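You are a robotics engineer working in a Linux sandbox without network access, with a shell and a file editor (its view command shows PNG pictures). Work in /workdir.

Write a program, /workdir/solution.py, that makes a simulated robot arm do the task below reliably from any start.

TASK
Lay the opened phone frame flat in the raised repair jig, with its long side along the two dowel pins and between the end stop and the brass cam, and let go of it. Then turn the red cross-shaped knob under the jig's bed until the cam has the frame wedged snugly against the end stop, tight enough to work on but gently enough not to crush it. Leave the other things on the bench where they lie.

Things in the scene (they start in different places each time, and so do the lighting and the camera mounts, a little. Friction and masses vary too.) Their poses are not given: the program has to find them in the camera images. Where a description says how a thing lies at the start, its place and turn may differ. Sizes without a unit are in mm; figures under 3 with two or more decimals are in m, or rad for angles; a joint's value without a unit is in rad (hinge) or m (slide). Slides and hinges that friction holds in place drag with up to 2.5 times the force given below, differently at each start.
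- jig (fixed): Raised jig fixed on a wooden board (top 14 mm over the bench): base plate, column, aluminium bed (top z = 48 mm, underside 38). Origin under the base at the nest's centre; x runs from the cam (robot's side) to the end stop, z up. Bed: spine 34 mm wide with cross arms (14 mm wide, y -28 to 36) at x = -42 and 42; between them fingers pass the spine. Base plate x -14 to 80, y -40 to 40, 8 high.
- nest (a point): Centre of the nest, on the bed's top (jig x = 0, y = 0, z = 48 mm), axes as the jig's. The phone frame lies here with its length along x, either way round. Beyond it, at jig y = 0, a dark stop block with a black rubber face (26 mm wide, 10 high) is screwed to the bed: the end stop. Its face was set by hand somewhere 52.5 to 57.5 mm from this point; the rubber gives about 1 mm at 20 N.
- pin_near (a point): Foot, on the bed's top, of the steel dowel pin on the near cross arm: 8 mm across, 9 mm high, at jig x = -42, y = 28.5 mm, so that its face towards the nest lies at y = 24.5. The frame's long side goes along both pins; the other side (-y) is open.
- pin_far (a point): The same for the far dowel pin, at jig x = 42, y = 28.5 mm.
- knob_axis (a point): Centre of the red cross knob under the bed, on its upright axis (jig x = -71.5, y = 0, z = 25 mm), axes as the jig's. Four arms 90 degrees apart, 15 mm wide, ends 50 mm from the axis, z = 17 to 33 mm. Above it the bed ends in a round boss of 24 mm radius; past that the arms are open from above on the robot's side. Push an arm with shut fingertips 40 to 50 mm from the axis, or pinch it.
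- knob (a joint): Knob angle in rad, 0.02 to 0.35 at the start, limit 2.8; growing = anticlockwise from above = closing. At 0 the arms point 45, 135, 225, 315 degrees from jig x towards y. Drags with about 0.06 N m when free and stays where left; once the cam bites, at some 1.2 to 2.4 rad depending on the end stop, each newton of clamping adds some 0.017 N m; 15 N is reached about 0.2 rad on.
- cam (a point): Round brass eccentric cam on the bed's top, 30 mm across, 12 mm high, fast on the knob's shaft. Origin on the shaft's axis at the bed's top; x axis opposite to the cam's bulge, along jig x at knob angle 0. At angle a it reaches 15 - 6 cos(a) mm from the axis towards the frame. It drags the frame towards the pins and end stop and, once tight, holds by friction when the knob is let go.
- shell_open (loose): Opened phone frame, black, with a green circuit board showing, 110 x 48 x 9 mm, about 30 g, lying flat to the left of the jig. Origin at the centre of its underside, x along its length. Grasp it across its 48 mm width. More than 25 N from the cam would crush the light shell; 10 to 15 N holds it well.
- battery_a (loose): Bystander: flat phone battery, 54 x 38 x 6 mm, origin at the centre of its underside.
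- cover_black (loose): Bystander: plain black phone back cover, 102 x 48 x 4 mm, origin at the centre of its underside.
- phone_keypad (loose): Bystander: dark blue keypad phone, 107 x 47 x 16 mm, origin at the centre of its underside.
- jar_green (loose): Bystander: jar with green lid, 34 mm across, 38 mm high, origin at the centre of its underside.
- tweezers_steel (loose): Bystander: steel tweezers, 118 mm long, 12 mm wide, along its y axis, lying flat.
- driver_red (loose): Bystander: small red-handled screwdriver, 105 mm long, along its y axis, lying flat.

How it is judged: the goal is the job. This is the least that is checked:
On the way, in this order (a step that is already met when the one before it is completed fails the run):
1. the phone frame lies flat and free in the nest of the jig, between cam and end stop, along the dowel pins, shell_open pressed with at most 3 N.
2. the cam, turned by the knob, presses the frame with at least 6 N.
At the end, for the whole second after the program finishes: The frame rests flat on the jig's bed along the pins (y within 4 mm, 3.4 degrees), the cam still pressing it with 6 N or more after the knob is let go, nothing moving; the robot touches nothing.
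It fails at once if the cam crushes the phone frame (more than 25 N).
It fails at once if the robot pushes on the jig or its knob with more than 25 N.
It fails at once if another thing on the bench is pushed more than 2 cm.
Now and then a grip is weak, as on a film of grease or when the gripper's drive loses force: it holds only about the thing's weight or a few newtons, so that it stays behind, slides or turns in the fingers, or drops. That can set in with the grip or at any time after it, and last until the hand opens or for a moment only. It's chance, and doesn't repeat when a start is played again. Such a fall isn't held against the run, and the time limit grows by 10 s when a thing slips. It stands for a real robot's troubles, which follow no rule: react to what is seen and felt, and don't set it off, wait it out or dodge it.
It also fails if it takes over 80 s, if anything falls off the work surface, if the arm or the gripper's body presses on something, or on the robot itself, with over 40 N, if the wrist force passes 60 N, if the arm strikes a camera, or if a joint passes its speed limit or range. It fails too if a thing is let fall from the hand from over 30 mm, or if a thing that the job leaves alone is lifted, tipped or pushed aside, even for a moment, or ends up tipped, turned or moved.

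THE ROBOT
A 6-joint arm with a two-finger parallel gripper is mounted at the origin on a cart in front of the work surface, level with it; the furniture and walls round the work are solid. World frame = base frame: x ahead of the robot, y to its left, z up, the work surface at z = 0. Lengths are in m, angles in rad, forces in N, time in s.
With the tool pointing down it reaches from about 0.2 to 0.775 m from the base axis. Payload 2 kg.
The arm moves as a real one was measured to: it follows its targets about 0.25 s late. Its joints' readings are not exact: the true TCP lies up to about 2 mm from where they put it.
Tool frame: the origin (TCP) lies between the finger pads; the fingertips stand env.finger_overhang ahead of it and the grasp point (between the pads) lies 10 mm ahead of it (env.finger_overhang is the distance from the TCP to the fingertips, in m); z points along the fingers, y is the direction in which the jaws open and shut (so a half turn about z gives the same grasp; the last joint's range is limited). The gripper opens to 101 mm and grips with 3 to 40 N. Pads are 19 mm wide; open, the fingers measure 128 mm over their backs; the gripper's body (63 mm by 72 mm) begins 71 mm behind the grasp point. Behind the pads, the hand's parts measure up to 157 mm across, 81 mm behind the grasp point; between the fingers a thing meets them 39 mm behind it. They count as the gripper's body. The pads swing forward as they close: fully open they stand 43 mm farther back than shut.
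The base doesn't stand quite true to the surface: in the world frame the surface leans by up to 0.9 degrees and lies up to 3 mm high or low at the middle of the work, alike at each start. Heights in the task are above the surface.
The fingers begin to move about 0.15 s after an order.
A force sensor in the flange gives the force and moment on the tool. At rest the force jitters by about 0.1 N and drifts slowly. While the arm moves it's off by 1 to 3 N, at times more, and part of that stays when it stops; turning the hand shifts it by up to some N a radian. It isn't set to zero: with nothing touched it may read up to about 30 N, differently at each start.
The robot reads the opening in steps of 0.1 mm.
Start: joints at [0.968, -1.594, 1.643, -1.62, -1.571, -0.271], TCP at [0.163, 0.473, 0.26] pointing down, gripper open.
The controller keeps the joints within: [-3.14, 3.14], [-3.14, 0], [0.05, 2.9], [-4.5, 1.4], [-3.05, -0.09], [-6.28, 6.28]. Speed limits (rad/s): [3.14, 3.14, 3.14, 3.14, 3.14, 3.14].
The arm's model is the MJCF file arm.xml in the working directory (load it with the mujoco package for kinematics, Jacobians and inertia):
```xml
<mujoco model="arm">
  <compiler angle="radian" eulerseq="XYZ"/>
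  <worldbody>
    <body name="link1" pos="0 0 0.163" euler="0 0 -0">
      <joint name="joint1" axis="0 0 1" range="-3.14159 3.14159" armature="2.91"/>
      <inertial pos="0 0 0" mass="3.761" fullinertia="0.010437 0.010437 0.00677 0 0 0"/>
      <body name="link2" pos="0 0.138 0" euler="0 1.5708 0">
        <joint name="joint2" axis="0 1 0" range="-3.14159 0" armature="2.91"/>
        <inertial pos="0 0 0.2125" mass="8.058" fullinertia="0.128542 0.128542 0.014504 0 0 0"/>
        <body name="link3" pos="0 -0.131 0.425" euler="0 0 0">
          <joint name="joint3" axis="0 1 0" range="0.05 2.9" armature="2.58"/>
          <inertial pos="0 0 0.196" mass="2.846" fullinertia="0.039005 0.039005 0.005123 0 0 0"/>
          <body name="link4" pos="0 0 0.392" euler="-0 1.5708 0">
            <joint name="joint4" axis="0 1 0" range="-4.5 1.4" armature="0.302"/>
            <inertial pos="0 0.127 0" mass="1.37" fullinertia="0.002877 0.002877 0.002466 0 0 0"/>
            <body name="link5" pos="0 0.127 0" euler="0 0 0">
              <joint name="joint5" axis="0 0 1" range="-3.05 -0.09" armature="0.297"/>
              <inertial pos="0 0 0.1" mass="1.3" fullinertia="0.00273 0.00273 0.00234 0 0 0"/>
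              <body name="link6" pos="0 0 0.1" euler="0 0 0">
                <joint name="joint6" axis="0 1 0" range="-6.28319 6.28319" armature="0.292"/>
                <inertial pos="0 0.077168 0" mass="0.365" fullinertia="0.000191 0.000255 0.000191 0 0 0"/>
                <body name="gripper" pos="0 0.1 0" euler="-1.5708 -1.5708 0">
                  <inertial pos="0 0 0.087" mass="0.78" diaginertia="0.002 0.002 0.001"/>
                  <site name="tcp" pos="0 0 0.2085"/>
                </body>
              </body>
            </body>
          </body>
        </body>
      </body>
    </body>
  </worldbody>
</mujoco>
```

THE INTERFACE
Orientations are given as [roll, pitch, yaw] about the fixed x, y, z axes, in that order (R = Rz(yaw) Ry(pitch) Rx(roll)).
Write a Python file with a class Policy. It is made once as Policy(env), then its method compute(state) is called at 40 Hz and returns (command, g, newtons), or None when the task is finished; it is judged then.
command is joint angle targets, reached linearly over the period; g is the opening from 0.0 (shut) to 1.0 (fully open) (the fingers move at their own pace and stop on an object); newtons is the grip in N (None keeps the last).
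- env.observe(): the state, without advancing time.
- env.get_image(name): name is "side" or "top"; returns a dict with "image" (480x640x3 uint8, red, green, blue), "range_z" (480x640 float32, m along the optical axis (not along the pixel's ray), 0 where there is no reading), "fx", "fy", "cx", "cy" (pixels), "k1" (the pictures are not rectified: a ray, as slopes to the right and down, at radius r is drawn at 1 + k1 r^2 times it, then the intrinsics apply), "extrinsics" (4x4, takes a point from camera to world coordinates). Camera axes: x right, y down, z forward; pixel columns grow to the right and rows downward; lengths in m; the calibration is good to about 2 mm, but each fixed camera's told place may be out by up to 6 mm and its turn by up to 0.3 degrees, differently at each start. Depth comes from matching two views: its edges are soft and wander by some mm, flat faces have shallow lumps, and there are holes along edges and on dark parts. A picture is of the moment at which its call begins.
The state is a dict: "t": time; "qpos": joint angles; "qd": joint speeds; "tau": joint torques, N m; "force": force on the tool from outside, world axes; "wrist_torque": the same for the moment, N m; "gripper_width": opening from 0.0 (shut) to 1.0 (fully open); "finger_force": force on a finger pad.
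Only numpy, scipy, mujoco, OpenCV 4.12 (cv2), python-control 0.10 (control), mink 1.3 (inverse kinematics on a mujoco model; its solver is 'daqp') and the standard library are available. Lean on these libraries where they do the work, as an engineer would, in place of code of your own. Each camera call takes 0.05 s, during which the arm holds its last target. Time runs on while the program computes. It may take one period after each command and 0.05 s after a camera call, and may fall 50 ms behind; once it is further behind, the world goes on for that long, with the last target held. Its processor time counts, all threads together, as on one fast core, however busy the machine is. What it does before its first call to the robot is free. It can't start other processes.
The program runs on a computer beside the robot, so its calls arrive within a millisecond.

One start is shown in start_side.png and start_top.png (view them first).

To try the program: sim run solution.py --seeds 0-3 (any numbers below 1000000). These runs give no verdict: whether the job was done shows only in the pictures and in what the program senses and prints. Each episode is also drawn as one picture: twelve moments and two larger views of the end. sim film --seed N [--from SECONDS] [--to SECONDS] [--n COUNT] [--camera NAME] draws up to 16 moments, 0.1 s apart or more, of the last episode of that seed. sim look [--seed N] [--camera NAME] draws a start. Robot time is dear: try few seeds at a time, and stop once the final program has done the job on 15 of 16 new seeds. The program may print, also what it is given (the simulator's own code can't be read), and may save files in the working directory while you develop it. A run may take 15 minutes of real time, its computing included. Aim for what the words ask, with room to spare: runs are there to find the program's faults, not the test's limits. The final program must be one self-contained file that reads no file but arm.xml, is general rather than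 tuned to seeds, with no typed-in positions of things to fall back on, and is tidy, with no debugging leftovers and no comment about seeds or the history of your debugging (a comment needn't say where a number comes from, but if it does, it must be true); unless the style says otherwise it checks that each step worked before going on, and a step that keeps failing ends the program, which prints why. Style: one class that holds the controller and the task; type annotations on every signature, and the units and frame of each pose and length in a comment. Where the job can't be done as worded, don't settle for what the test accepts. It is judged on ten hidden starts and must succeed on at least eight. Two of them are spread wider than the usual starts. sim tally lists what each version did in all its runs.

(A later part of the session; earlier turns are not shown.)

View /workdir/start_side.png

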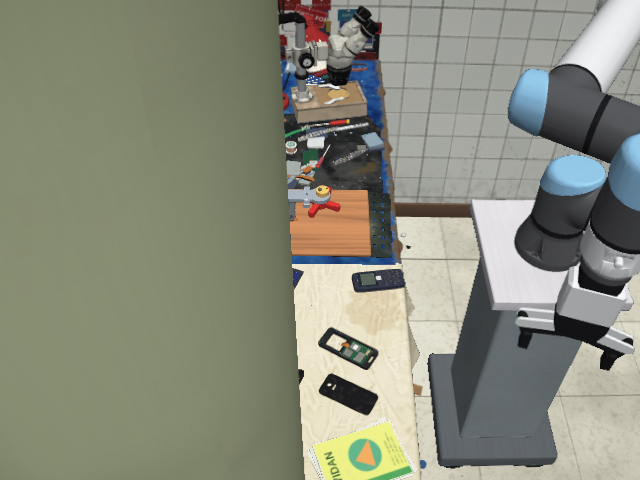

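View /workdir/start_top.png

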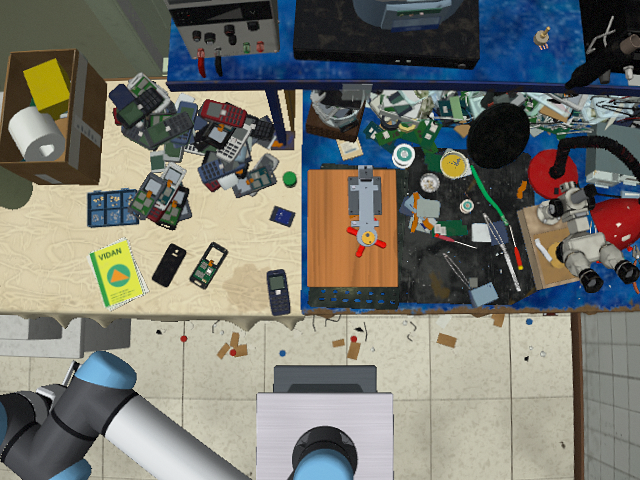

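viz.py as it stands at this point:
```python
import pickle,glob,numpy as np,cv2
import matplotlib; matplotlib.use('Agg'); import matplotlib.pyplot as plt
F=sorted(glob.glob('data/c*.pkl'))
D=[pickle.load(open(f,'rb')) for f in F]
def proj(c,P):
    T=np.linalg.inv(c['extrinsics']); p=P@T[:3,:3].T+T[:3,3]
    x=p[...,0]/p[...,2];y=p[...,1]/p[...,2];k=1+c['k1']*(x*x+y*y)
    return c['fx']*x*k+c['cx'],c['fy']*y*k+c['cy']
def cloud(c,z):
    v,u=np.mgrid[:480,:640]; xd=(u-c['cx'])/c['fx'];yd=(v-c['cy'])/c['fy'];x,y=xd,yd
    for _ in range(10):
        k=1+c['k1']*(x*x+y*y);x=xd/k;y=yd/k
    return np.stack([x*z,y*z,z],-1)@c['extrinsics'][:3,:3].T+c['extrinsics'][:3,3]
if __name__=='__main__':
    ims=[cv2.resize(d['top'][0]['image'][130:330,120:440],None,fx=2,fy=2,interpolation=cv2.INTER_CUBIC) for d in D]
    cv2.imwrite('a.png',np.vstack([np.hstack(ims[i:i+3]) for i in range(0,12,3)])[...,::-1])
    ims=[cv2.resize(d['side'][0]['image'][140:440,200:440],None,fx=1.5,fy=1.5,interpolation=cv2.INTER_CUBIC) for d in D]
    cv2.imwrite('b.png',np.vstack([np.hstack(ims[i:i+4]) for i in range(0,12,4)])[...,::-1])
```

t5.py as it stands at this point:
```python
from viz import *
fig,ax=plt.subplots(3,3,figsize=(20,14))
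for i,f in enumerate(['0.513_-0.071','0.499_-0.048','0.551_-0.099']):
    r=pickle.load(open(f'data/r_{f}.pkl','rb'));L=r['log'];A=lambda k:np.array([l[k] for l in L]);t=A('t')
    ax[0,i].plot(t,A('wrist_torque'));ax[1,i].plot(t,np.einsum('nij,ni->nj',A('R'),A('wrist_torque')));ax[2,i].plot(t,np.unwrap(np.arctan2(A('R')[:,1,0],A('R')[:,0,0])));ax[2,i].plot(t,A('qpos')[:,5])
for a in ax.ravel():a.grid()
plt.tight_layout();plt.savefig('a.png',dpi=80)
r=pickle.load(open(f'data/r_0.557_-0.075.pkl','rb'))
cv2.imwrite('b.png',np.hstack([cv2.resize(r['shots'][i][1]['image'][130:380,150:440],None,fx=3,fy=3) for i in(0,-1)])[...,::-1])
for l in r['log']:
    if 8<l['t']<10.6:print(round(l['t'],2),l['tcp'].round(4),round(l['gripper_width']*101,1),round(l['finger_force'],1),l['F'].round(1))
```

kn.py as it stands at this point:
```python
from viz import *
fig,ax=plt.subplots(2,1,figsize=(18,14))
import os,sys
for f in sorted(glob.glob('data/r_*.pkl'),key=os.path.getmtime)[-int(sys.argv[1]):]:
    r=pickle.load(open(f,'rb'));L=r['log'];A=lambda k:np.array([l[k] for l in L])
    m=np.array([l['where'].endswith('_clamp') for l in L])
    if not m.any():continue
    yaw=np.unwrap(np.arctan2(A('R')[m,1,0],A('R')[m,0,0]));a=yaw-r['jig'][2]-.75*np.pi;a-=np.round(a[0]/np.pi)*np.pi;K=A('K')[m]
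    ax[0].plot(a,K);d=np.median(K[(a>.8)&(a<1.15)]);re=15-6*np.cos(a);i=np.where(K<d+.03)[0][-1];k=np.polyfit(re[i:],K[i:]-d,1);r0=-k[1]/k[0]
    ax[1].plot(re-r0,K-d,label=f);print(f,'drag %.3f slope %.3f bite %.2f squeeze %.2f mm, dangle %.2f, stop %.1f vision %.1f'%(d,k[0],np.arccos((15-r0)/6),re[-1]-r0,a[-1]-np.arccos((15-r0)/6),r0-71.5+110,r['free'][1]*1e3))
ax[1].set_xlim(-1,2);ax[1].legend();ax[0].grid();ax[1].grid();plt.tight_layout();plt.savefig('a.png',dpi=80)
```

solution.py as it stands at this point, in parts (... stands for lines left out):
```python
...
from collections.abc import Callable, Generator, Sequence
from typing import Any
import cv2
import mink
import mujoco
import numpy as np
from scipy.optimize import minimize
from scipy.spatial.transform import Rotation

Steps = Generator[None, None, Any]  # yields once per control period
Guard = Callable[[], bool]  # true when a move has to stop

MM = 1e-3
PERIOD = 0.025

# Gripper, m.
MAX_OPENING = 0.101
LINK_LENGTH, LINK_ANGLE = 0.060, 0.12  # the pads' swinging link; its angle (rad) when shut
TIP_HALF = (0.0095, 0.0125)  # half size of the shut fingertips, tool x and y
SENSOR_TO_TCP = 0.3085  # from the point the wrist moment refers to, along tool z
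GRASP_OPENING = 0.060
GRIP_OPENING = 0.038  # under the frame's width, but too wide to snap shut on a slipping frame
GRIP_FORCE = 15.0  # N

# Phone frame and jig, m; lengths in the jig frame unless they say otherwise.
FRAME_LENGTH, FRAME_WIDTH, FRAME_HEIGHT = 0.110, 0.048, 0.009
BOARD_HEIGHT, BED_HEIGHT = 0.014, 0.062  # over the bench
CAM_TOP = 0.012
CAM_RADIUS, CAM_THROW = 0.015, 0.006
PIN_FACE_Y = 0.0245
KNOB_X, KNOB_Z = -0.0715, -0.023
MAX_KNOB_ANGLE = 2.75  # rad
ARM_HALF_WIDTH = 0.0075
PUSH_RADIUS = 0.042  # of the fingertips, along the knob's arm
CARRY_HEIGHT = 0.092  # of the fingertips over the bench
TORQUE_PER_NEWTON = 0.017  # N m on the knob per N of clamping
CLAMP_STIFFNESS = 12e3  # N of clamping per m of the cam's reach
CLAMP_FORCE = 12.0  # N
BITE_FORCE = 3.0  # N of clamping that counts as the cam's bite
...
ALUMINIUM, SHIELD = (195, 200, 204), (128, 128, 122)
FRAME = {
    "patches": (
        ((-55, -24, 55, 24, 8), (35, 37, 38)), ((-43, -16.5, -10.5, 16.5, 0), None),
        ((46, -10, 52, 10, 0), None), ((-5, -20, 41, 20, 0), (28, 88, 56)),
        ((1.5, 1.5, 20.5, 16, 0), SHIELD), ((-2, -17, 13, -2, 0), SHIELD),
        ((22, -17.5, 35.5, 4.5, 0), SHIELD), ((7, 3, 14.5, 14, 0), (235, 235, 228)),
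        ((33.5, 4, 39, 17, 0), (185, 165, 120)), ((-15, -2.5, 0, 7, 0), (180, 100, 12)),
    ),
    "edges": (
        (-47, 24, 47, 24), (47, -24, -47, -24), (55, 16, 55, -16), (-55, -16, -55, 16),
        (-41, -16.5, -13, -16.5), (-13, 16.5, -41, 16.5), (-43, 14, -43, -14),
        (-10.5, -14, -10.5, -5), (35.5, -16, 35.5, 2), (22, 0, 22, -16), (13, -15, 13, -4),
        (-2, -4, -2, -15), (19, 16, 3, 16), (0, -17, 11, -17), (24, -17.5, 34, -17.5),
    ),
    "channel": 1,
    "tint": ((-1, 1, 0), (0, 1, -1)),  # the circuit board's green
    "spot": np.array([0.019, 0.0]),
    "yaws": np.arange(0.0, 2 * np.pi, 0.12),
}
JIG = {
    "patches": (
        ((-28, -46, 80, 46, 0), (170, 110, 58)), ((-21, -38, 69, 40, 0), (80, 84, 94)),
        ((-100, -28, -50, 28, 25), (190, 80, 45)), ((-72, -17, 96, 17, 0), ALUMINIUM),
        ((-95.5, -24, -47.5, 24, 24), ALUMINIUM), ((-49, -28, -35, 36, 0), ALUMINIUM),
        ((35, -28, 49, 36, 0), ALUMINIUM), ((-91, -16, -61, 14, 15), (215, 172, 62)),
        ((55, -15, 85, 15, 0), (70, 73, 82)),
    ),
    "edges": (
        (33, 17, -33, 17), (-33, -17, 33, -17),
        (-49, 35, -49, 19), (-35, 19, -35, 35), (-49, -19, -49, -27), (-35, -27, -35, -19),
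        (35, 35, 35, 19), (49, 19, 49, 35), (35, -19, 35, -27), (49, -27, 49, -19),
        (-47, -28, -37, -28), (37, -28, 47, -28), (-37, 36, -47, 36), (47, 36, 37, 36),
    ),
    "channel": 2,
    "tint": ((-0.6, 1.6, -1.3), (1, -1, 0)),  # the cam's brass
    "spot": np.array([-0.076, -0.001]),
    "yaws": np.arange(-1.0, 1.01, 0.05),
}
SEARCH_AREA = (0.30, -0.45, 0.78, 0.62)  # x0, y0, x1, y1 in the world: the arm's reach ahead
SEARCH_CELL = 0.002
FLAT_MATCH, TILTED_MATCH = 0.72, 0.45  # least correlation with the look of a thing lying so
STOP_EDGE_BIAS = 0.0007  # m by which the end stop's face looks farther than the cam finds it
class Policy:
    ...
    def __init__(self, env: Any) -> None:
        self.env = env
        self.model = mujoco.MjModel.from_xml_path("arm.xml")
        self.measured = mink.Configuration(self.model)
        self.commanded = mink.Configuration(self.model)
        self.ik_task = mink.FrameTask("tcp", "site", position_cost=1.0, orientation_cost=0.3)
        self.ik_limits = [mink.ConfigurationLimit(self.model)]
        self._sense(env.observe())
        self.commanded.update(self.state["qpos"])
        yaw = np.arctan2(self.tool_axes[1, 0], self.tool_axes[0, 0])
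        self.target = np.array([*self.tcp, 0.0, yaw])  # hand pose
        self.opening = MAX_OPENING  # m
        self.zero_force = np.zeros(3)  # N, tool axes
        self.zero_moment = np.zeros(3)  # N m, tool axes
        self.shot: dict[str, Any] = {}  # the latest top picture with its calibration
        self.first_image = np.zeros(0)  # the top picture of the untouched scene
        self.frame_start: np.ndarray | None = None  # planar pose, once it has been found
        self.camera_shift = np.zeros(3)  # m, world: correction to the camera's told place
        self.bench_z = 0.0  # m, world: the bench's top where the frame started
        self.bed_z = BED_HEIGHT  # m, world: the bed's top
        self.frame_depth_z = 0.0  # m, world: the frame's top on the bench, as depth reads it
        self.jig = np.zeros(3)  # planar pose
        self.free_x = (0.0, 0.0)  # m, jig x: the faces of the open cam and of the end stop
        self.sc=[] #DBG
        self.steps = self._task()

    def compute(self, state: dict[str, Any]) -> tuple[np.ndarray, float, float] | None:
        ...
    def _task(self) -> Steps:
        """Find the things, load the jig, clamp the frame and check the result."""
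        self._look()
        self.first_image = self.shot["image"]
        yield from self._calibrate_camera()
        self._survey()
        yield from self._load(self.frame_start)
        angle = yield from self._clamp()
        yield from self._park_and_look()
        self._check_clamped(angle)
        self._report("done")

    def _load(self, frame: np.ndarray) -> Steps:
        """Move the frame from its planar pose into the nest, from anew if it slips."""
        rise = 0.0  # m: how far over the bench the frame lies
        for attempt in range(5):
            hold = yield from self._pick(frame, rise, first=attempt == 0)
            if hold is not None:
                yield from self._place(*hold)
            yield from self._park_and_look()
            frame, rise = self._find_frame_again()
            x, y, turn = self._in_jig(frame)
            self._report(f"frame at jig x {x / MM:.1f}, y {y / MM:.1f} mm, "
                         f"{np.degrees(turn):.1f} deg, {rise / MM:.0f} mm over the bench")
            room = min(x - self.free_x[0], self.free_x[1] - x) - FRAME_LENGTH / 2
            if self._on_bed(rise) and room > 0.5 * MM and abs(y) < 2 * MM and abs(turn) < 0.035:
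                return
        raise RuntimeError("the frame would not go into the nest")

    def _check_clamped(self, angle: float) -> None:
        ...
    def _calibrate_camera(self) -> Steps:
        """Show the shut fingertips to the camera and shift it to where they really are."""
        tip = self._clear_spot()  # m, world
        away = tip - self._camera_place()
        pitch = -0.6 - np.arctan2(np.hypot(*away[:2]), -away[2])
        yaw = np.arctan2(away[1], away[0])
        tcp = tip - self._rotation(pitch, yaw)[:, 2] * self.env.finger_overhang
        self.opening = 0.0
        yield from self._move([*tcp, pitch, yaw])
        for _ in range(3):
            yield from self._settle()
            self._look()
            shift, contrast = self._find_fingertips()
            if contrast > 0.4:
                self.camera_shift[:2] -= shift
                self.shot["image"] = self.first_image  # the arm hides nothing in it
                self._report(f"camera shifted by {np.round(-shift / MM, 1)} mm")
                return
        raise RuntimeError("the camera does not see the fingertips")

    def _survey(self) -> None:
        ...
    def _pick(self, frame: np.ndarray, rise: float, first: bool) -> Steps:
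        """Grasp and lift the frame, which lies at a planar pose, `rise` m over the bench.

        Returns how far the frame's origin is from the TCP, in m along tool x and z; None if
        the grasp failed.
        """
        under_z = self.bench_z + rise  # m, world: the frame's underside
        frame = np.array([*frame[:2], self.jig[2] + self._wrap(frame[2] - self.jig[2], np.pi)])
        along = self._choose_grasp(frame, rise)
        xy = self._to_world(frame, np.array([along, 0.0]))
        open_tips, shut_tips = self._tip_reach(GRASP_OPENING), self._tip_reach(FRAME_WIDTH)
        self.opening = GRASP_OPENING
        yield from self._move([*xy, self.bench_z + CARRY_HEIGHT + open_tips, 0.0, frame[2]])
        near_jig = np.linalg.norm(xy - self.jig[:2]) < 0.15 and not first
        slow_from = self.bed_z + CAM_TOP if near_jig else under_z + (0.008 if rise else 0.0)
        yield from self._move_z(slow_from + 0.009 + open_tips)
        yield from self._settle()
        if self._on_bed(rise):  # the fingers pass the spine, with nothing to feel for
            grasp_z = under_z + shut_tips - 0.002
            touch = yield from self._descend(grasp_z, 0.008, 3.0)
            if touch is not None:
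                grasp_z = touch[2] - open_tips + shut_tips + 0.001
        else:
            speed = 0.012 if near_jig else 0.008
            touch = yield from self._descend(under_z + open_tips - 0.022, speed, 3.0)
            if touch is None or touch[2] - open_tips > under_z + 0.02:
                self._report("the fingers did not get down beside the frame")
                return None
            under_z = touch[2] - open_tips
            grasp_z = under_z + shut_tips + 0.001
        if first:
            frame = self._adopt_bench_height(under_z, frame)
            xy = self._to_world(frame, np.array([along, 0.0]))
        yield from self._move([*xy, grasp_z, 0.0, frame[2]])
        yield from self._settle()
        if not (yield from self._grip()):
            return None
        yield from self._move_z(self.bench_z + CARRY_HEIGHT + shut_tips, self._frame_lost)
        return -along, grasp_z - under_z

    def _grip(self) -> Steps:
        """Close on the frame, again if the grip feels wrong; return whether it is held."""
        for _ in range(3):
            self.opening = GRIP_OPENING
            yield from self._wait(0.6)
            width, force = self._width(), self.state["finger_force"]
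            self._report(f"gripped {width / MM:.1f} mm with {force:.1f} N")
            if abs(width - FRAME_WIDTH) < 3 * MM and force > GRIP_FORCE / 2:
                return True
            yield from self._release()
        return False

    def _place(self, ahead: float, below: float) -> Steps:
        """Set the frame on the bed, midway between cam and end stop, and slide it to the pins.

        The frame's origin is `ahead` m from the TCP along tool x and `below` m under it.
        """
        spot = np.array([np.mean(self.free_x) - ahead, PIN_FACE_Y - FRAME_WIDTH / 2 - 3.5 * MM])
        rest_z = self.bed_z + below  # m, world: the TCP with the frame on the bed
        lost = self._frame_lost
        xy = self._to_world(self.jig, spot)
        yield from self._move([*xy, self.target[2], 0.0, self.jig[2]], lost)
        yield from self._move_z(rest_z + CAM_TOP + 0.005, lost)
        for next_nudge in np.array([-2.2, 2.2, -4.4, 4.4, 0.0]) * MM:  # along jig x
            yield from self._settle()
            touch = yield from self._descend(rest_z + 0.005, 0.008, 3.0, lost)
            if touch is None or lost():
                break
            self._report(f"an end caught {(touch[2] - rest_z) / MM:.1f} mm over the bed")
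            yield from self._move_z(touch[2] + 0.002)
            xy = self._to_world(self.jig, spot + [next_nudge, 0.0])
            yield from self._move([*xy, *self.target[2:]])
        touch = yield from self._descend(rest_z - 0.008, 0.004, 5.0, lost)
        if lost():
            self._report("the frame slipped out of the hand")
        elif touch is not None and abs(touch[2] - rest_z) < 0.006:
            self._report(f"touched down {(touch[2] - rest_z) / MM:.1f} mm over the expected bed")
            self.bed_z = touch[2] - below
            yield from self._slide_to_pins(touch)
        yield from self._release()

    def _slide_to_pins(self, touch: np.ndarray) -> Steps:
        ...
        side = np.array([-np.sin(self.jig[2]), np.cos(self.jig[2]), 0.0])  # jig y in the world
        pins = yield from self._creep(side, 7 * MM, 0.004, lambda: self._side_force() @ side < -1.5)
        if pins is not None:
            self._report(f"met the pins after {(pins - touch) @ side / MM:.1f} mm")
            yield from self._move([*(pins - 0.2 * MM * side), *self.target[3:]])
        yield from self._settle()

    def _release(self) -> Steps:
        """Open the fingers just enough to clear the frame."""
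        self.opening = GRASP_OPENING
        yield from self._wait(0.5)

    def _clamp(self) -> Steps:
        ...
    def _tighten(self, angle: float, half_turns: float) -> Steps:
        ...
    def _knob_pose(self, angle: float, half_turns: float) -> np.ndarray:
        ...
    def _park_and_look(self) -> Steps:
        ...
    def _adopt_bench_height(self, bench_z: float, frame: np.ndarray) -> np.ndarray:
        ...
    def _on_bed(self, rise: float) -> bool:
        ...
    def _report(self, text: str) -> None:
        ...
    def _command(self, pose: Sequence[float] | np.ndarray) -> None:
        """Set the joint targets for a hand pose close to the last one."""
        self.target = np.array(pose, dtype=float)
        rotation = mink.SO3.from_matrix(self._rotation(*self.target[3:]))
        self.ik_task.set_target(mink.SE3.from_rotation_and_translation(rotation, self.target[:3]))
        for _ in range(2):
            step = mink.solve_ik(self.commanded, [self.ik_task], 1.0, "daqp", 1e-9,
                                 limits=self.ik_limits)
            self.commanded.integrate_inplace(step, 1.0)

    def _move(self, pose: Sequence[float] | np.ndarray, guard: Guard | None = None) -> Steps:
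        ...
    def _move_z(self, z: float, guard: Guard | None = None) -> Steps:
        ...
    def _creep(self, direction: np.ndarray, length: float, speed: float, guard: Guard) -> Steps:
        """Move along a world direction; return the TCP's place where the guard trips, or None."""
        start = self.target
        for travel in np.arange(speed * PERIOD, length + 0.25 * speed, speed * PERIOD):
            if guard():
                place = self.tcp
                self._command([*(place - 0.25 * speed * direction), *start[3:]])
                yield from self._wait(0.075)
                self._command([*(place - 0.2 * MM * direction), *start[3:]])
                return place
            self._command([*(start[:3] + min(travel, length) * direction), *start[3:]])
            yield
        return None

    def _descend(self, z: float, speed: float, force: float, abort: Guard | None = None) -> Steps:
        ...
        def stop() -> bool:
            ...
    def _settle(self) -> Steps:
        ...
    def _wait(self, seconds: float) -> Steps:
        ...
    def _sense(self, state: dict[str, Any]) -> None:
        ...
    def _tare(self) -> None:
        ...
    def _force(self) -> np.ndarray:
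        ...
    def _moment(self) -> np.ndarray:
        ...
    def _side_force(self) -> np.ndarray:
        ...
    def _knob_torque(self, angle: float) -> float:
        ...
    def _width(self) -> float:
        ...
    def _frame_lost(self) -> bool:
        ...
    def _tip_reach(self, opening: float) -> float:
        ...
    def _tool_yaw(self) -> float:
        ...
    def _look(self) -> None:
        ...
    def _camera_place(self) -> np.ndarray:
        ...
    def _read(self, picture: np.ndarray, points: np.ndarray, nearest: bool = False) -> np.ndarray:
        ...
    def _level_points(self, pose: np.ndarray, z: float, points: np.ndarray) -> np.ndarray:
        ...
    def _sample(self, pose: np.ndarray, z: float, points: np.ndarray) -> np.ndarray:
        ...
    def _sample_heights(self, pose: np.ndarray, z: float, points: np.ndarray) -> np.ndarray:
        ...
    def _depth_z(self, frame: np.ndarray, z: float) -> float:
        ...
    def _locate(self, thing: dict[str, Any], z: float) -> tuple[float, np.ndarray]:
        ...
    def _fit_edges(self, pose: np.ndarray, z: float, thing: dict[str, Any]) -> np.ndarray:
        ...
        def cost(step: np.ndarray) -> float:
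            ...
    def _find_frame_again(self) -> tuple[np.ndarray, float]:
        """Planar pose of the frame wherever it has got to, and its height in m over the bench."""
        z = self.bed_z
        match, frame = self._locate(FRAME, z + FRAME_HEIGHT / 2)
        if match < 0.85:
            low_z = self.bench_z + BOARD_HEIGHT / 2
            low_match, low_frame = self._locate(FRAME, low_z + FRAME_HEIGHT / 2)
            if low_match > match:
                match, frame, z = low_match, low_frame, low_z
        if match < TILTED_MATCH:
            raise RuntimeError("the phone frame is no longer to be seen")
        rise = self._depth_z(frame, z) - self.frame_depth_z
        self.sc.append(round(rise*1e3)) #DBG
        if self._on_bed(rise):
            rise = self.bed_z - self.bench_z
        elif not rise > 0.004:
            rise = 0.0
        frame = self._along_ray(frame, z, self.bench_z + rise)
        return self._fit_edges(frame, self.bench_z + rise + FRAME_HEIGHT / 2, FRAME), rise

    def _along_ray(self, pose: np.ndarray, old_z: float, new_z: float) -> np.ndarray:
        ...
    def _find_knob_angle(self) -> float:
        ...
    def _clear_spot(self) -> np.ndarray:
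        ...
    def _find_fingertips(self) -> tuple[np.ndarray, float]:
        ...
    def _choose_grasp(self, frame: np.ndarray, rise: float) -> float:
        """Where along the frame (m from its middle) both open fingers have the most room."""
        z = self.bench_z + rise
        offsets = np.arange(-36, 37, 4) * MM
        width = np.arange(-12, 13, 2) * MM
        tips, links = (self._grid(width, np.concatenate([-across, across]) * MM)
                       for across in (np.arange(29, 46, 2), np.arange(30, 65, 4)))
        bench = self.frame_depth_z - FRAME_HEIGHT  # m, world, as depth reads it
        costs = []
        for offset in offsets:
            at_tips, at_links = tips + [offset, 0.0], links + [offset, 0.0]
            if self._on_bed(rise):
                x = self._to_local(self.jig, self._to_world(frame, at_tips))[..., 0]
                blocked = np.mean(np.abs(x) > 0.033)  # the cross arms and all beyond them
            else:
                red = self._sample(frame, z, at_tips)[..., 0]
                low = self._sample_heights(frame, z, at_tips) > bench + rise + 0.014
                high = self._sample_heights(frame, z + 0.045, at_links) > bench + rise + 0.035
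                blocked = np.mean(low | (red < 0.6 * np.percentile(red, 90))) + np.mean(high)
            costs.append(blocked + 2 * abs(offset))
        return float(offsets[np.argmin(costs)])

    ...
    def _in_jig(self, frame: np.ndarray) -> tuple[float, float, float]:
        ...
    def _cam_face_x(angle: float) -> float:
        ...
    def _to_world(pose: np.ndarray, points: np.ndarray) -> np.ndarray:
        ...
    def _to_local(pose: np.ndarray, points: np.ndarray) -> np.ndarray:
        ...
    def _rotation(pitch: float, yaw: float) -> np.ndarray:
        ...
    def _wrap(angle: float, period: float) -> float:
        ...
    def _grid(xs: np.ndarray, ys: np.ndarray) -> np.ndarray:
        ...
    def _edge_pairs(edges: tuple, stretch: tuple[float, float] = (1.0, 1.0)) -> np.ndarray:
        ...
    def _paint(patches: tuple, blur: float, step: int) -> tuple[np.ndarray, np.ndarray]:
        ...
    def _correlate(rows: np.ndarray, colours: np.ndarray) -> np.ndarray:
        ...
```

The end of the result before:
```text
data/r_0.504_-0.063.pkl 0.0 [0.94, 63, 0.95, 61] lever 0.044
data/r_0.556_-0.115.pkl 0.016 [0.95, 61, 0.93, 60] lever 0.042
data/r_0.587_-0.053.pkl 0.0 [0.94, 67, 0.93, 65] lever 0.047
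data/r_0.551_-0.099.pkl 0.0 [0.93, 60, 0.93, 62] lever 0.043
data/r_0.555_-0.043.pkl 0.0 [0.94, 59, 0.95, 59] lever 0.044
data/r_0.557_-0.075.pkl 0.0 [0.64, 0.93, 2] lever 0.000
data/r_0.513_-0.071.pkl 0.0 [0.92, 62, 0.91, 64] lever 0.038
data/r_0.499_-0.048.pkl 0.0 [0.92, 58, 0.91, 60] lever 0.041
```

```bash
cd /workdir; python - <<'E'
s=open('solution.py').read()
s=s.replace('''        self.first_image = np.zeros(0)  # the top picture of the untouched scene''','''        self.first_shot: dict[str, Any] = {}  # the one of the untouched scene''')
s=s.replace('self.first_image = self.shot["image"]','self.first_shot = self.shot')
s=s.replace('self.shot["image"] = self.first_image  #','self.shot = self.first_shot  #')
s=s.replace('self.first_image','self.first_shot["image"]')
open('solution.py','w').write(s)
E
cat > inj.txt <<'E'
_Q=Policy
class Policy(_Q):
    n=0
    def _place(s,ahead,below):
        s.n+=1
        if s.n>1: return (yield from super()._place(ahead,below))
        if SC=='nudge': return (yield from super()._place(ahead-.0055,below))
        x,y,a=SC
        xy=s._to_world(s.jig,np.array([x,y])) if abs(y)<.5 else np.array([s.jig[0]+x,y-1])
        yield from s._move([*xy,s.target[2],0,s.jig[2]+a])
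        yield from s._settle()
        yield from s._descend(s.bench_z+below+.015,.015 if abs(y)>.05 else .008,3.)
        yield from s._release()
E
mk(){ (cat solution.py tail.txt; echo "SC=$2"; cat inj.txt) > $1.py; }
mk dA "(0,1.055,1.0)"; mk dB "(0.0,.075,0.2)"; mk dC "(.007,.008,.15)"; mk dD "'nudge'"
sim run dA.py --seeds 4; sim run dB.py --seeds 1;  sim run dC.py --seeds 3; sim run dD.py --seeds 5
```

```text
seed 4: ran (52.17 s, 0.82 s of it while the program computed)
  peaks (forces smoothed over 0.04 s; joint_speed as a share of its limit): {'wrist_N': 14.66, 'joint_speed': 0.49}
  printed:
      2.2 s  camera shifted by [ 3.6 -3.1] mm
      2.2 s  jig at [ 0.551 -0.099 -0.171], end stop at 55.1 mm
      8.1 s  gripped 47.3 mm with 14.5 N
     18.6 s  frame at jig x -29.1, y 150.4 mm, 58.1 deg, 17 mm over the bench
     25.2 s  gripped 47.5 mm with 13.6 N
     30.0 s  touched down 4.5 mm over the expected bed
     31.2 s  met the pins after 2.5 mm
     33.9 s  frame at jig x -3.1, y 0.4 mm, -0.3 deg, 67 mm over the bench
     47.9 s  knob at 2.07 rad; clamping 13.4 N by torque, 10.8 N by advance
     50.7 s  frame 0.2 mm from the end stop, at y 0.9 mm, -0.3 deg; knob 0.05 rad back
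     50.7 s  done
    data/r_0.551_-0.099.pkl [0.94, 0.38, 0.46, 0.41, 0.92, 0.37, 0.45, 0.53, 0.5, 0.78, 17, 0.93, 58, 0.92, 59]
seed 4 drawn, picture: /workdir/pics/film_22_4.png
1 run
seed 1: ran (73.58 s, 0.95 s of it while the program computed)
  peaks (forces smoothed over 0.04 s; joint_speed as a share of its limit): {'wrist_N': 18.03, 'joint_speed': 0.52}
  printed:
      2.2 s  camera shifted by [ 3.8 -6.8] mm
      2.2 s  jig at [ 0.555 -0.115  0.179], end stop at 53.6 mm
      8.1 s  gripped 47.3 mm with 14.6 N
     18.1 s  frame at jig x -15.5, y 72.4 mm, 10.9 deg, 13 mm over the bench
     26.8 s  gripped 44.0 mm with 13.0 N
     27.9 s  gripped 43.5 mm with 12.9 N
     29.0 s  gripped 43.3 mm with 12.9 N
     31.7 s  frame at jig x -15.0, y 71.6 mm, 9.7 deg, 15 mm over the bench
     40.2 s  gripped 44.0 mm with 12.8 N
     41.3 s  gripped 43.8 mm with 12.7 N
     42.4 s  gripped 43.5 mm with 12.7 N
     45.1 s  frame at jig x -14.3, y 70.5 mm, 9.3 deg, 15 mm over the bench
     53.7 s  gripped 44.0 mm with 13.1 N
     54.8 s  gripped 43.9 mm with 12.7 N
     55.9 s  gripped 43.7 mm with 12.9 N
     58.5 s  frame at jig x -13.1, y 69.3 mm, 9.2 deg, 11 mm over the bench
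     67.2 s  gripped 44.0 mm with 13.0 N
     68.3 s  gripped 43.9 mm with 12.9 N
     69.4 s  gripped 43.7 mm with 12.9 N
     72.0 s  frame at jig x -12.4, y 68.1 mm, 9.4 deg, 12 mm over the bench
    Stopped at 72.0 s: the frame would not go into the nest
    data/r_0.556_-0.115.pkl [0.88, 0.46, 0.38, 0.41, 0.94, 0.52, 0.36, 0.55, 0.85, 13, 0.86, 15, 0.86, 15, 0.85, 0.95, 11, 0.85, 12]
seed 1 drawn, picture: /workdir/pics/film_23_1.png
1 run
seed 3: ran (63.63 s, 1.35 s of it while the program computed)
  peaks (forces smoothed over 0.04 s; joint_speed as a share of its limit): {'wrist_N': 11.66, 'joint_speed': 0.75}
  printed:
      2.2 s  camera shifted by [-0.1  4.3] mm
      2.2 s  jig at [ 0.587 -0.053  0.035], end stop at 52.7 mm
      9.7 s  gripped 47.2 mm with 14.8 N
     17.5 s  frame at jig x 10.1, y 7.4 mm, 8.8 deg, 62 mm over the bench
     23.1 s  gripped 47.4 mm with 18.4 N
     32.5 s  frame at jig x -5.2, y -3.0 mm, 0.7 deg, 62 mm over the bench
     38.0 s  gripped 47.8 mm with 0.8 N
     39.0 s  gripped 47.3 mm with 15.4 N
     43.3 s  touched down 1.8 mm over the expected bed
     44.8 s  met the pins after 3.3 mm
     47.5 s  frame at jig x -5.2, y -0.1 mm, 0.3 deg, 64 mm over the bench
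     59.0 s  knob at 1.57 rad; clamping 13.1 N by torque, 11.3 N by advance
     61.9 s  frame -0.6 mm from the end stop, at y 0.8 mm, -0.1 deg; knob -0.03 rad back
     61.9 s  done
    data/r_0.587_-0.053.pkl [0.93, 0.47, 0.38, 0.44, 0.94, 0.52, 0.52, 0.51, 0.92, 71, 0.94, 66, 0.94, 67, 0.92, 65]
seed 3 drawn, picture: /workdir/pics/film_24_3.png
1 run
seed 5: ran (39.42 s, 1.12 s of it while the program computed)
  peaks (forces smoothed over 0.04 s; joint_speed as a share of its limit): {'wrist_N': 10.76, 'joint_speed': 0.74}
  printed:
      2.3 s  camera shifted by [-0.6 -0. ] mm
      2.3 s  jig at [ 0.513 -0.071 -0.091], end stop at 52.4 mm
      9.0 s  gripped 47.2 mm with 15.1 N
     13.5 s  an end caught 6.2 mm over the bed
     14.8 s  an end caught 6.2 mm over the bed
     16.1 s  an end caught 6.3 mm over the bed
     18.9 s  touched down 1.0 mm over the expected bed
     20.4 s  met the pins after 3.3 mm
     23.0 s  frame at jig x -3.8, y 0.6 mm, 0.3 deg, 63 mm over the bench
     35.0 s  knob at 1.60 rad; clamping 12.0 N by torque, 12.3 N by advance
     37.8 s  frame -1.1 mm from the end stop, at y 0.9 mm, 0.1 deg; knob 0.02 rad back
     37.8 s  done
    data/r_0.513_-0.071.pkl [0.94, 0.37, 0.47, 0.43, 0.94, 0.52, 0.57, 0.49, 0.9, 61, 0.9, 61]
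seed 5 drawn, picture: /workdir/pics/film_25_5.png
1 run
```

```bash
cd /workdir; cat > p3.py <<'E'
from viz import *
import sys
fs=sys.argv[1:]
fig,ax=plt.subplots(4,len(fs),figsize=(21,15),squeeze=False)
for i,f in enumerate(fs):
    r=pickle.load(open(f'data/r_{f}.pkl','rb'));L=r['log'];A=lambda k:np.array([l[k] for l in L]);t=A('t');m=(t>10)&(t<36)
    ax[0,i].plot(t[m],A('F')[m]);ax[1,i].plot(t[m],(A('tcp')[m,2]-r['bench'])*1e3);ax[1,i].set_ylim(10,110);ax[2,i].plot(t[m],A('gripper_width')[m]*101);ax[2,i].plot(t[m],A('finger_force')[m])
    ims=[]
    for _,c,_,_ in r['shots'][2:4]:
        j=r['jig'];X,Y=np.meshgrid(np.arange(-.13,.11,.0005),np.arange(.2,-.07,-.0005));cs,sn=np.cos(j[2]),np.sin(j[2])
        u,v=proj(c,np.stack([j[0]+cs*X-sn*Y,j[1]+sn*X+cs*Y,X*0+r['bed']],-1)-r['shift']);ims.append(cv2.remap(c['image'],u.astype('f4'),v.astype('f4'),cv2.INTER_CUBIC))
    ax[3,i].imshow(np.hstack(ims))
    for a in ax[:3,i]:a.grid()
plt.tight_layout();plt.savefig('a.png',dpi=90)
E
python p3.py 0.556_-0.115 0.587_-0.053 0.513_-0.071
```

View /workdir/a.png

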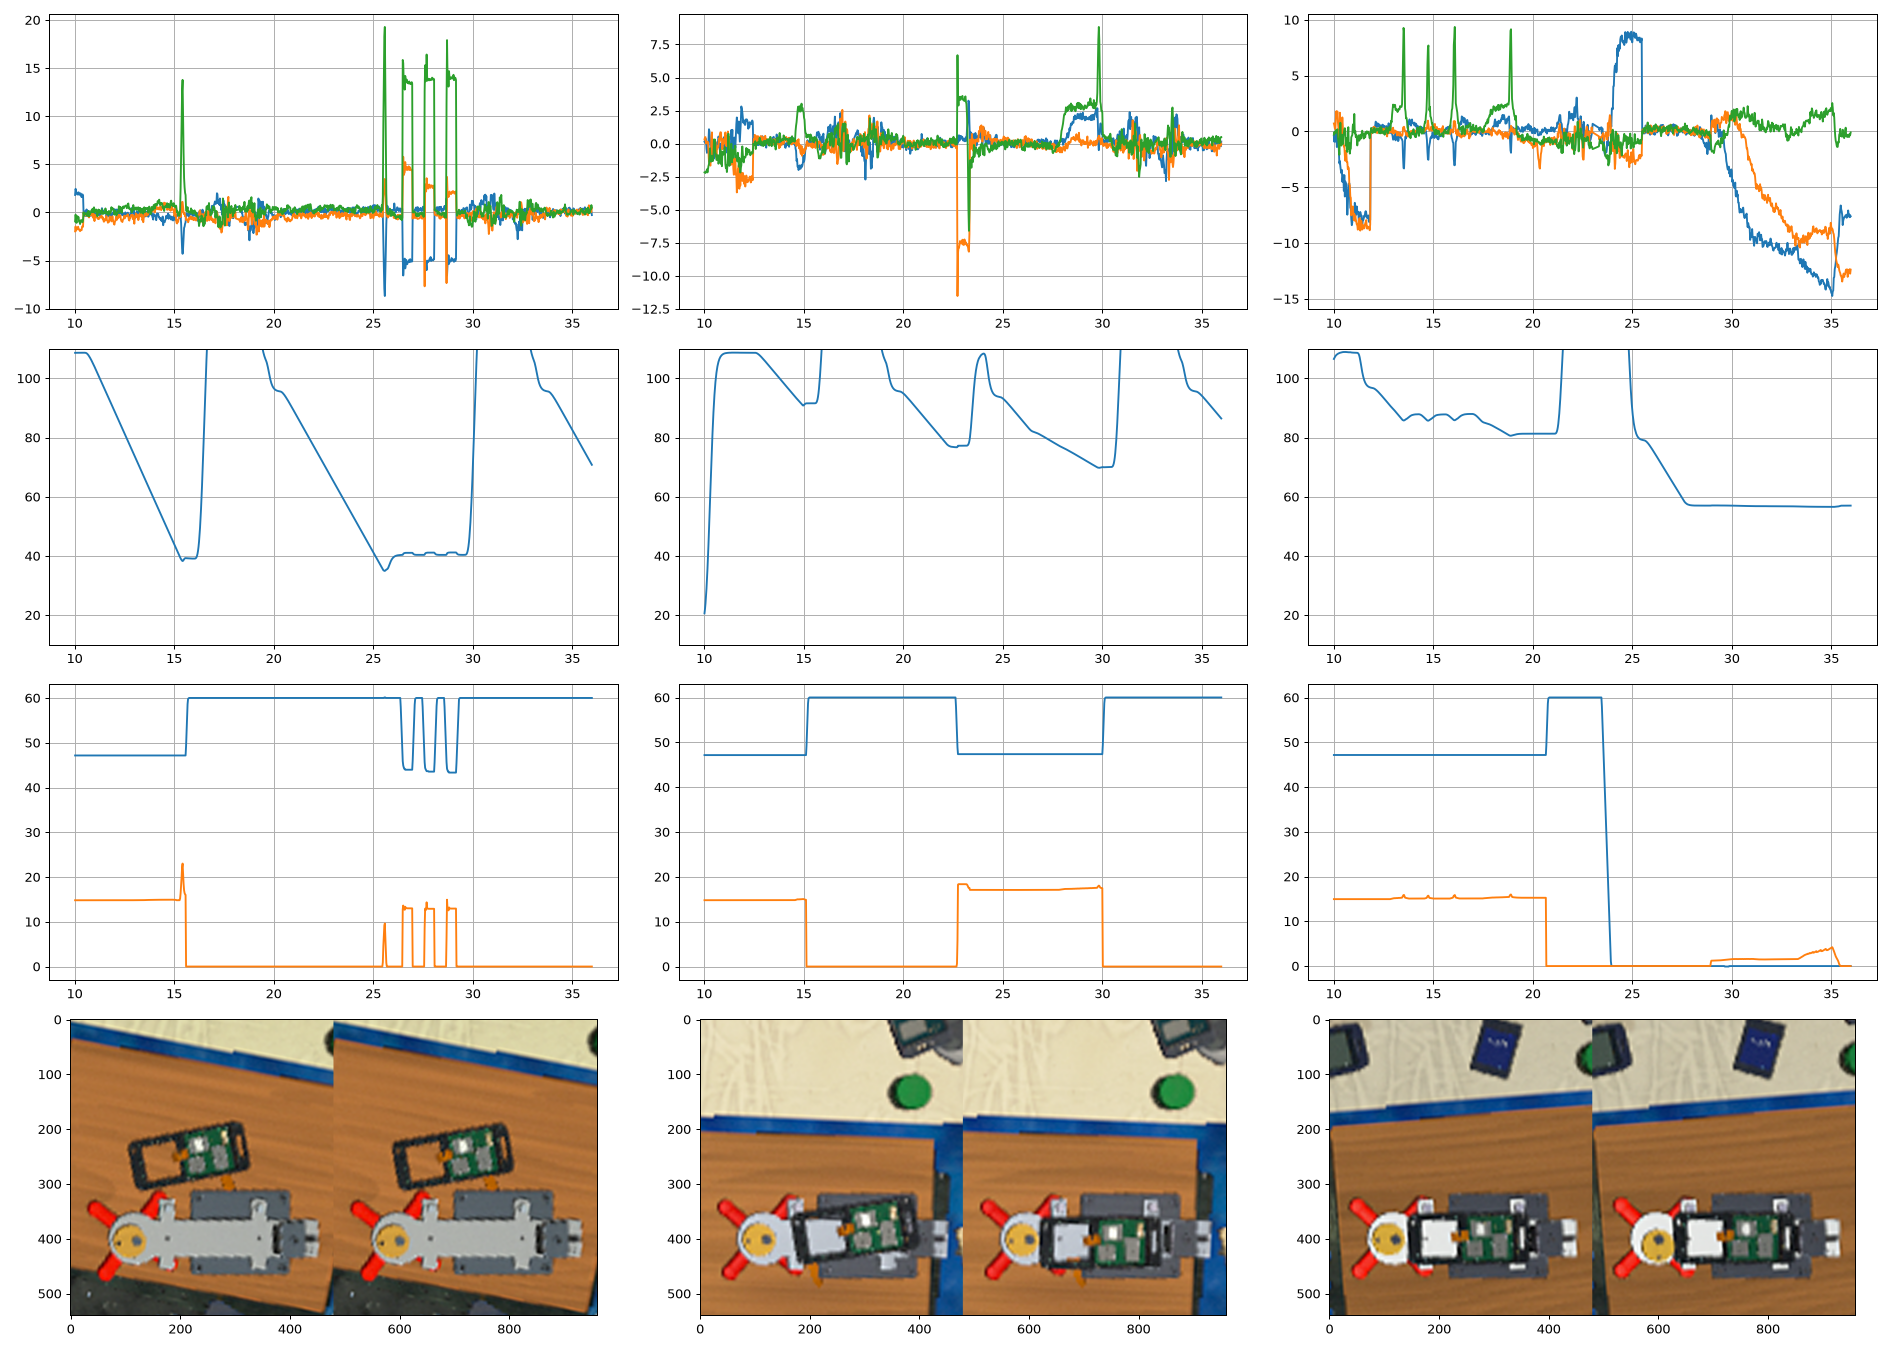

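```bash
cd /workdir; cat > ed.py <<'E'
s=open('solution.py').read()
def between(a,b,new):
    global s
    i=s.index(a);j=s.index(b,i);s=s[:i]+new+s[j:]
def rep(a,b):
    global s
    assert s.count(a)==1,a
    s=s.replace(a,b)
rep("PIN_FACE_Y =","BASE_PLATE = ((-0.014, -0.040), (0.080, 0.040))  # opposite corners\nPIN_FACE_Y =")
rep("        self.sc=[] #DBG","        self.failed_grasps: list[np.ndarray] = []  # m, world xy: where the fingers had no luck\n        self.sc=[] #DBG")
rep("                yield from self._place(*hold)","                yield from self._place(*hold, level=rise == 0.0)")
rep('''down beside the frame")
''','''down beside the frame")
                self.failed_grasps.append(xy)
''')
rep("""self._grip()):
""","""self._grip()):
            self.failed_grasps.append(xy)
""")
rep("""        for _ in range(3):
            self.opening = GRIP""","""        for _ in range(2):
            self.opening = GRIP""")
rep("def _place(self, ahead: float, below: float)","def _place(self, ahead: float, below: float, level: bool)")
rep("""and `below` m under it.
""","""and `below` m under it. If
        it is `level` in the hand, its touchdown also tells the bed's height.
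""")
between("        for next_nudge","    def _release",'''        for nudge in np.array([0.0, -2.2, 2.2, -4.4, 4.4, 0.0]) * MM:  # along jig x
            xy = self._to_world(self.jig, spot + [nudge, 0.0])
            yield from self._move([*xy, *self.target[2:]], lost)
            yield from self._settle()
            touch = yield from self._descend(rest_z + 0.008, 0.008, 5.0, lost)
            if touch is None:
                touch = yield from self._descend(rest_z - 0.011, 0.004, 5.0, lost)
            if lost() or touch is None or touch[2] < rest_z + 0.004:
                break
            self._report(f"an end caught on the cam or the stop, {(touch[2] - rest_z) / MM:.1f} mm up")
            yield from self._move_z(touch[2] + 0.002)
        if lost():
            self._report("the frame slipped out of the hand")
        else:
            if level and touch is not None and abs(touch[2] - rest_z) < 0.004:
                self.bed_z = touch[2] - below
            yield from self._slide_to_pins()
        yield from self._release()

    def _slide_to_pins(self) -> Steps:
        """Lift the frame a hair off the bed and move it sideways until the pins stop it."""
        yield from self._move_z(self.target[2] + 0.4 * MM)
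        yield from self._settle()
        self._tare()
        side = np.array([-np.sin(self.jig[2]), np.cos(self.jig[2]), 0.0])  # jig y in the world
        pins = yield from self._creep(side, 7 * MM, 0.004, lambda: self._side_force() @ side < -1.5)
        if pins is None:
            self._report("felt no pins")
        yield from self._settle()

''')
rep('''        """Move along a world direction; return the TCP's place where the guard trips, or None."""
        start = self.target
''','''        """Move along a world direction; return the TCP's place where the guard trips, or None."""
        start = self.target
        if length <= 0:
            return None
''')
rep("length + 0.25 * speed","length + LAG * speed");rep("place - 0.25 * speed","place - LAG * speed")
rep("PERIOD = 0.025","PERIOD = 0.025\nLAG = 0.25  # s by which the arm follows its targets")
between("            if self._on_bed(rise):\n                x = self._to_local","        return float(offsets",'''            in_jig = self._to_local(self.jig, self._to_world(frame, at_tips))
            if self._on_bed(rise):
                blocked = np.mean(np.abs(in_jig[..., 0]) > 0.033)  # the cross arms and beyond
            else:
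                red = self._sample(frame, z, at_tips)[..., 0]
                dark = red < 0.6 * np.percentile(red, 90)
                raised = self._sample_heights(frame, z, at_tips) > bench + rise + 0.014
                plate = np.all((in_jig > BASE_PLATE[0]) & (in_jig < BASE_PLATE[1]), axis=-1)
                tall = self._sample_heights(frame, z + 0.045, at_links) > bench + rise + 0.035
                blocked = np.mean(dark | raised) + np.mean(tall) + plate.any()
            xy = self._to_world(frame, np.array([offset, 0.0]))
            tried = sum(np.linalg.norm(xy - failed) < 0.010 for failed in self.failed_grasps)
            costs.append(blocked + 0.2 * tried + 2 * abs(offset))
''')
open('solution.py','w').write(s)
E
python ed.py; sed -i 's/def _place(s,ahead,below)/def _place(s,ahead,below,level)/; s/_place(ahead,below))/_place(ahead,below,level))/; s/ahead-.0055,below/ahead+.0055,below,level/' inj.txt
cat >> inj.txt <<'E'
    def _tighten(s,angle,h):
        r=yield from super()._tighten(angle,h)
        s._command(s._knob_pose(r-.02,h)); yield from s._wait(.2)
        yield from s._move(s._knob_pose(r-.08,h)); yield from s._wait(2.); a=r-.08; out=[]
        while a<r+.015:
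            a+=.04/40; s._command(s._knob_pose(a,h)); yield
            m=a+s._wrap(s._tool_yaw()-s.target[4],np.pi); out.append((round(m-r,3),round(s._knob_torque(m),2)))
        print('retouch',[(float(x),y) for x,y in out[::5]])
        return r
E
mk(){ (cat solution.py tail.txt; echo "SC=$2"; cat inj.txt) > $1.py; }
mk dB "(0.0,.075,0.2)"; mk dD "'nudge'"
sim run dB.py --seeds 1; sim run dD.py --seeds 5
cat > off3.py <<'E'
from viz import *
import solution as S,os
class Env:
    finger_overhang=.025
    def observe(s):return D[0]['st']
for f in sorted(glob.glob('data/r_*.pkl'),key=os.path.getmtime):
    r=pickle.load(open(f,'rb'));p=S.Policy(Env())
    g=lambda i:dict(r['shots'][i][1],image=r['shots'][i][1]['image'].astype('f4'))
    p.first_shot=g(0);p.shot=g(1);p.tcp,p.tool_axes=r['shots'][1][2:];print(p._find_fingertips())
E
python off3.py
```

```text
seed 1: ran (42.82 s, 1.07 s of it while the program computed)
  peaks (forces smoothed over 0.04 s; joint_speed as a share of its limit): {'wrist_N': 13.9, 'joint_speed': 0.52}
  printed:
      2.2 s  camera shifted by [ 3.8 -6.8] mm
      2.2 s  jig at [ 0.555 -0.115  0.179], end stop at 53.6 mm
      8.3 s  gripped 47.3 mm with 14.6 N
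     18.3 s  frame at jig x -15.5, y 72.4 mm, 11.0 deg, 13 mm over the bench
     22.4 s  the fingers did not get down beside the frame
     24.4 s  frame at jig x -15.5, y 72.4 mm, 11.0 deg, 13 mm over the bench
     28.3 s  the fingers did not get down beside the frame
     30.3 s  frame at jig x -15.8, y 72.4 mm, 10.9 deg, 14 mm over the bench
     33.5 s  the fingers did not get down beside the frame
     35.3 s  frame at jig x -15.6, y 72.4 mm, 10.9 deg, 13 mm over the bench
     39.4 s  the fingers did not get down beside the frame
     41.3 s  frame at jig x -15.7, y 72.5 mm, 10.9 deg, 14 mm over the bench
    Stopped at 41.3 s: the frame would not go into the nest
    data/r_0.556_-0.115.pkl [0.88, 0.46, 0.38, 0.41, 0.94, 0.52, 0.36, 0.55, 0.85, 0.95, 13, 0.85, 13, 0.85, 14, 0.85, 0.95, 13, 0.86, 14]
seed 1 drawn, picture: /workdir/pics/film_26_1.png
1 run
seed 5: ran (46.78 s, 0.55 s of it while the program computed)
  peaks (forces smoothed over 0.04 s; joint_speed as a share of its limit): {'wrist_N': 10.76, 'joint_speed': 0.74}
  printed:
      2.3 s  camera shifted by [-0.6 -0. ] mm
      2.3 s  jig at [ 0.513 -0.071 -0.091], end stop at 52.4 mm
      8.8 s  gripped 47.2 mm with 15.1 N
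     13.6 s  an end caught on the cam or the stop, 7.3 mm up
     15.1 s  an end caught on the cam or the stop, 7.6 mm up
     16.8 s  an end caught on the cam or the stop, 7.3 mm up
     18.4 s  an end caught on the cam or the stop, 7.7 mm up
     25.9 s  frame at jig x -6.4, y 0.7 mm, 0.6 deg, 63 mm over the bench
     37.7 s  knob at 1.60 rad; clamping 12.2 N by torque, 12.2 N by advance
    retouch [(-0.08, -0.05), (-0.08, -0.05), (-0.077, -0.05), (-0.073, -0.05), (-0.068, -0.05), (-0.064, -0.05), (-0.059, -0.05), (-0.054, -0.05), (-0.049, -0.05), (-0.044, -0.04), (-0.039, -0.01), (-0.034, 0.04), (-0.028, 0.1), (-0.023, 0.15), (-0.018, 0.17), (-0.013, 0.19), (-0.008, 0.2), (-0.003, 0.22), (0.002, 0.23), (0.007, 0.25)]
     45.3 s  frame -1.1 mm from the end stop, at y 1.0 mm, -0.1 deg; knob 0.02 rad back
     45.3 s  done
    data/r_0.513_-0.071.pkl [0.94, 0.37, 0.47, 0.43, 0.94, 0.52, 0.57, 0.49, 0.9, 61, 0.9, 63]
seed 5 drawn, picture: /workdir/pics/film_27_5.png
1 run
(array([0.0047, 0.0003]), 0.6383854150772095)
(array([0.0058, 0.0018]), 0.6290107369422913)
(array([-0.0015,  0.    ]), 0.5130777359008789)
(array([-0.0016, -0.0008]), 0.675441324710846)
(array([-0.0036,  0.0031]), 0.7028392553329468)
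(array([ 0.0001, -0.0043]), 0.6698955297470093)
(array([-0.0038,  0.0068]), 0.684851348400116)
(array([0.0006, 0.    ]), 0.6452354788780212)
```

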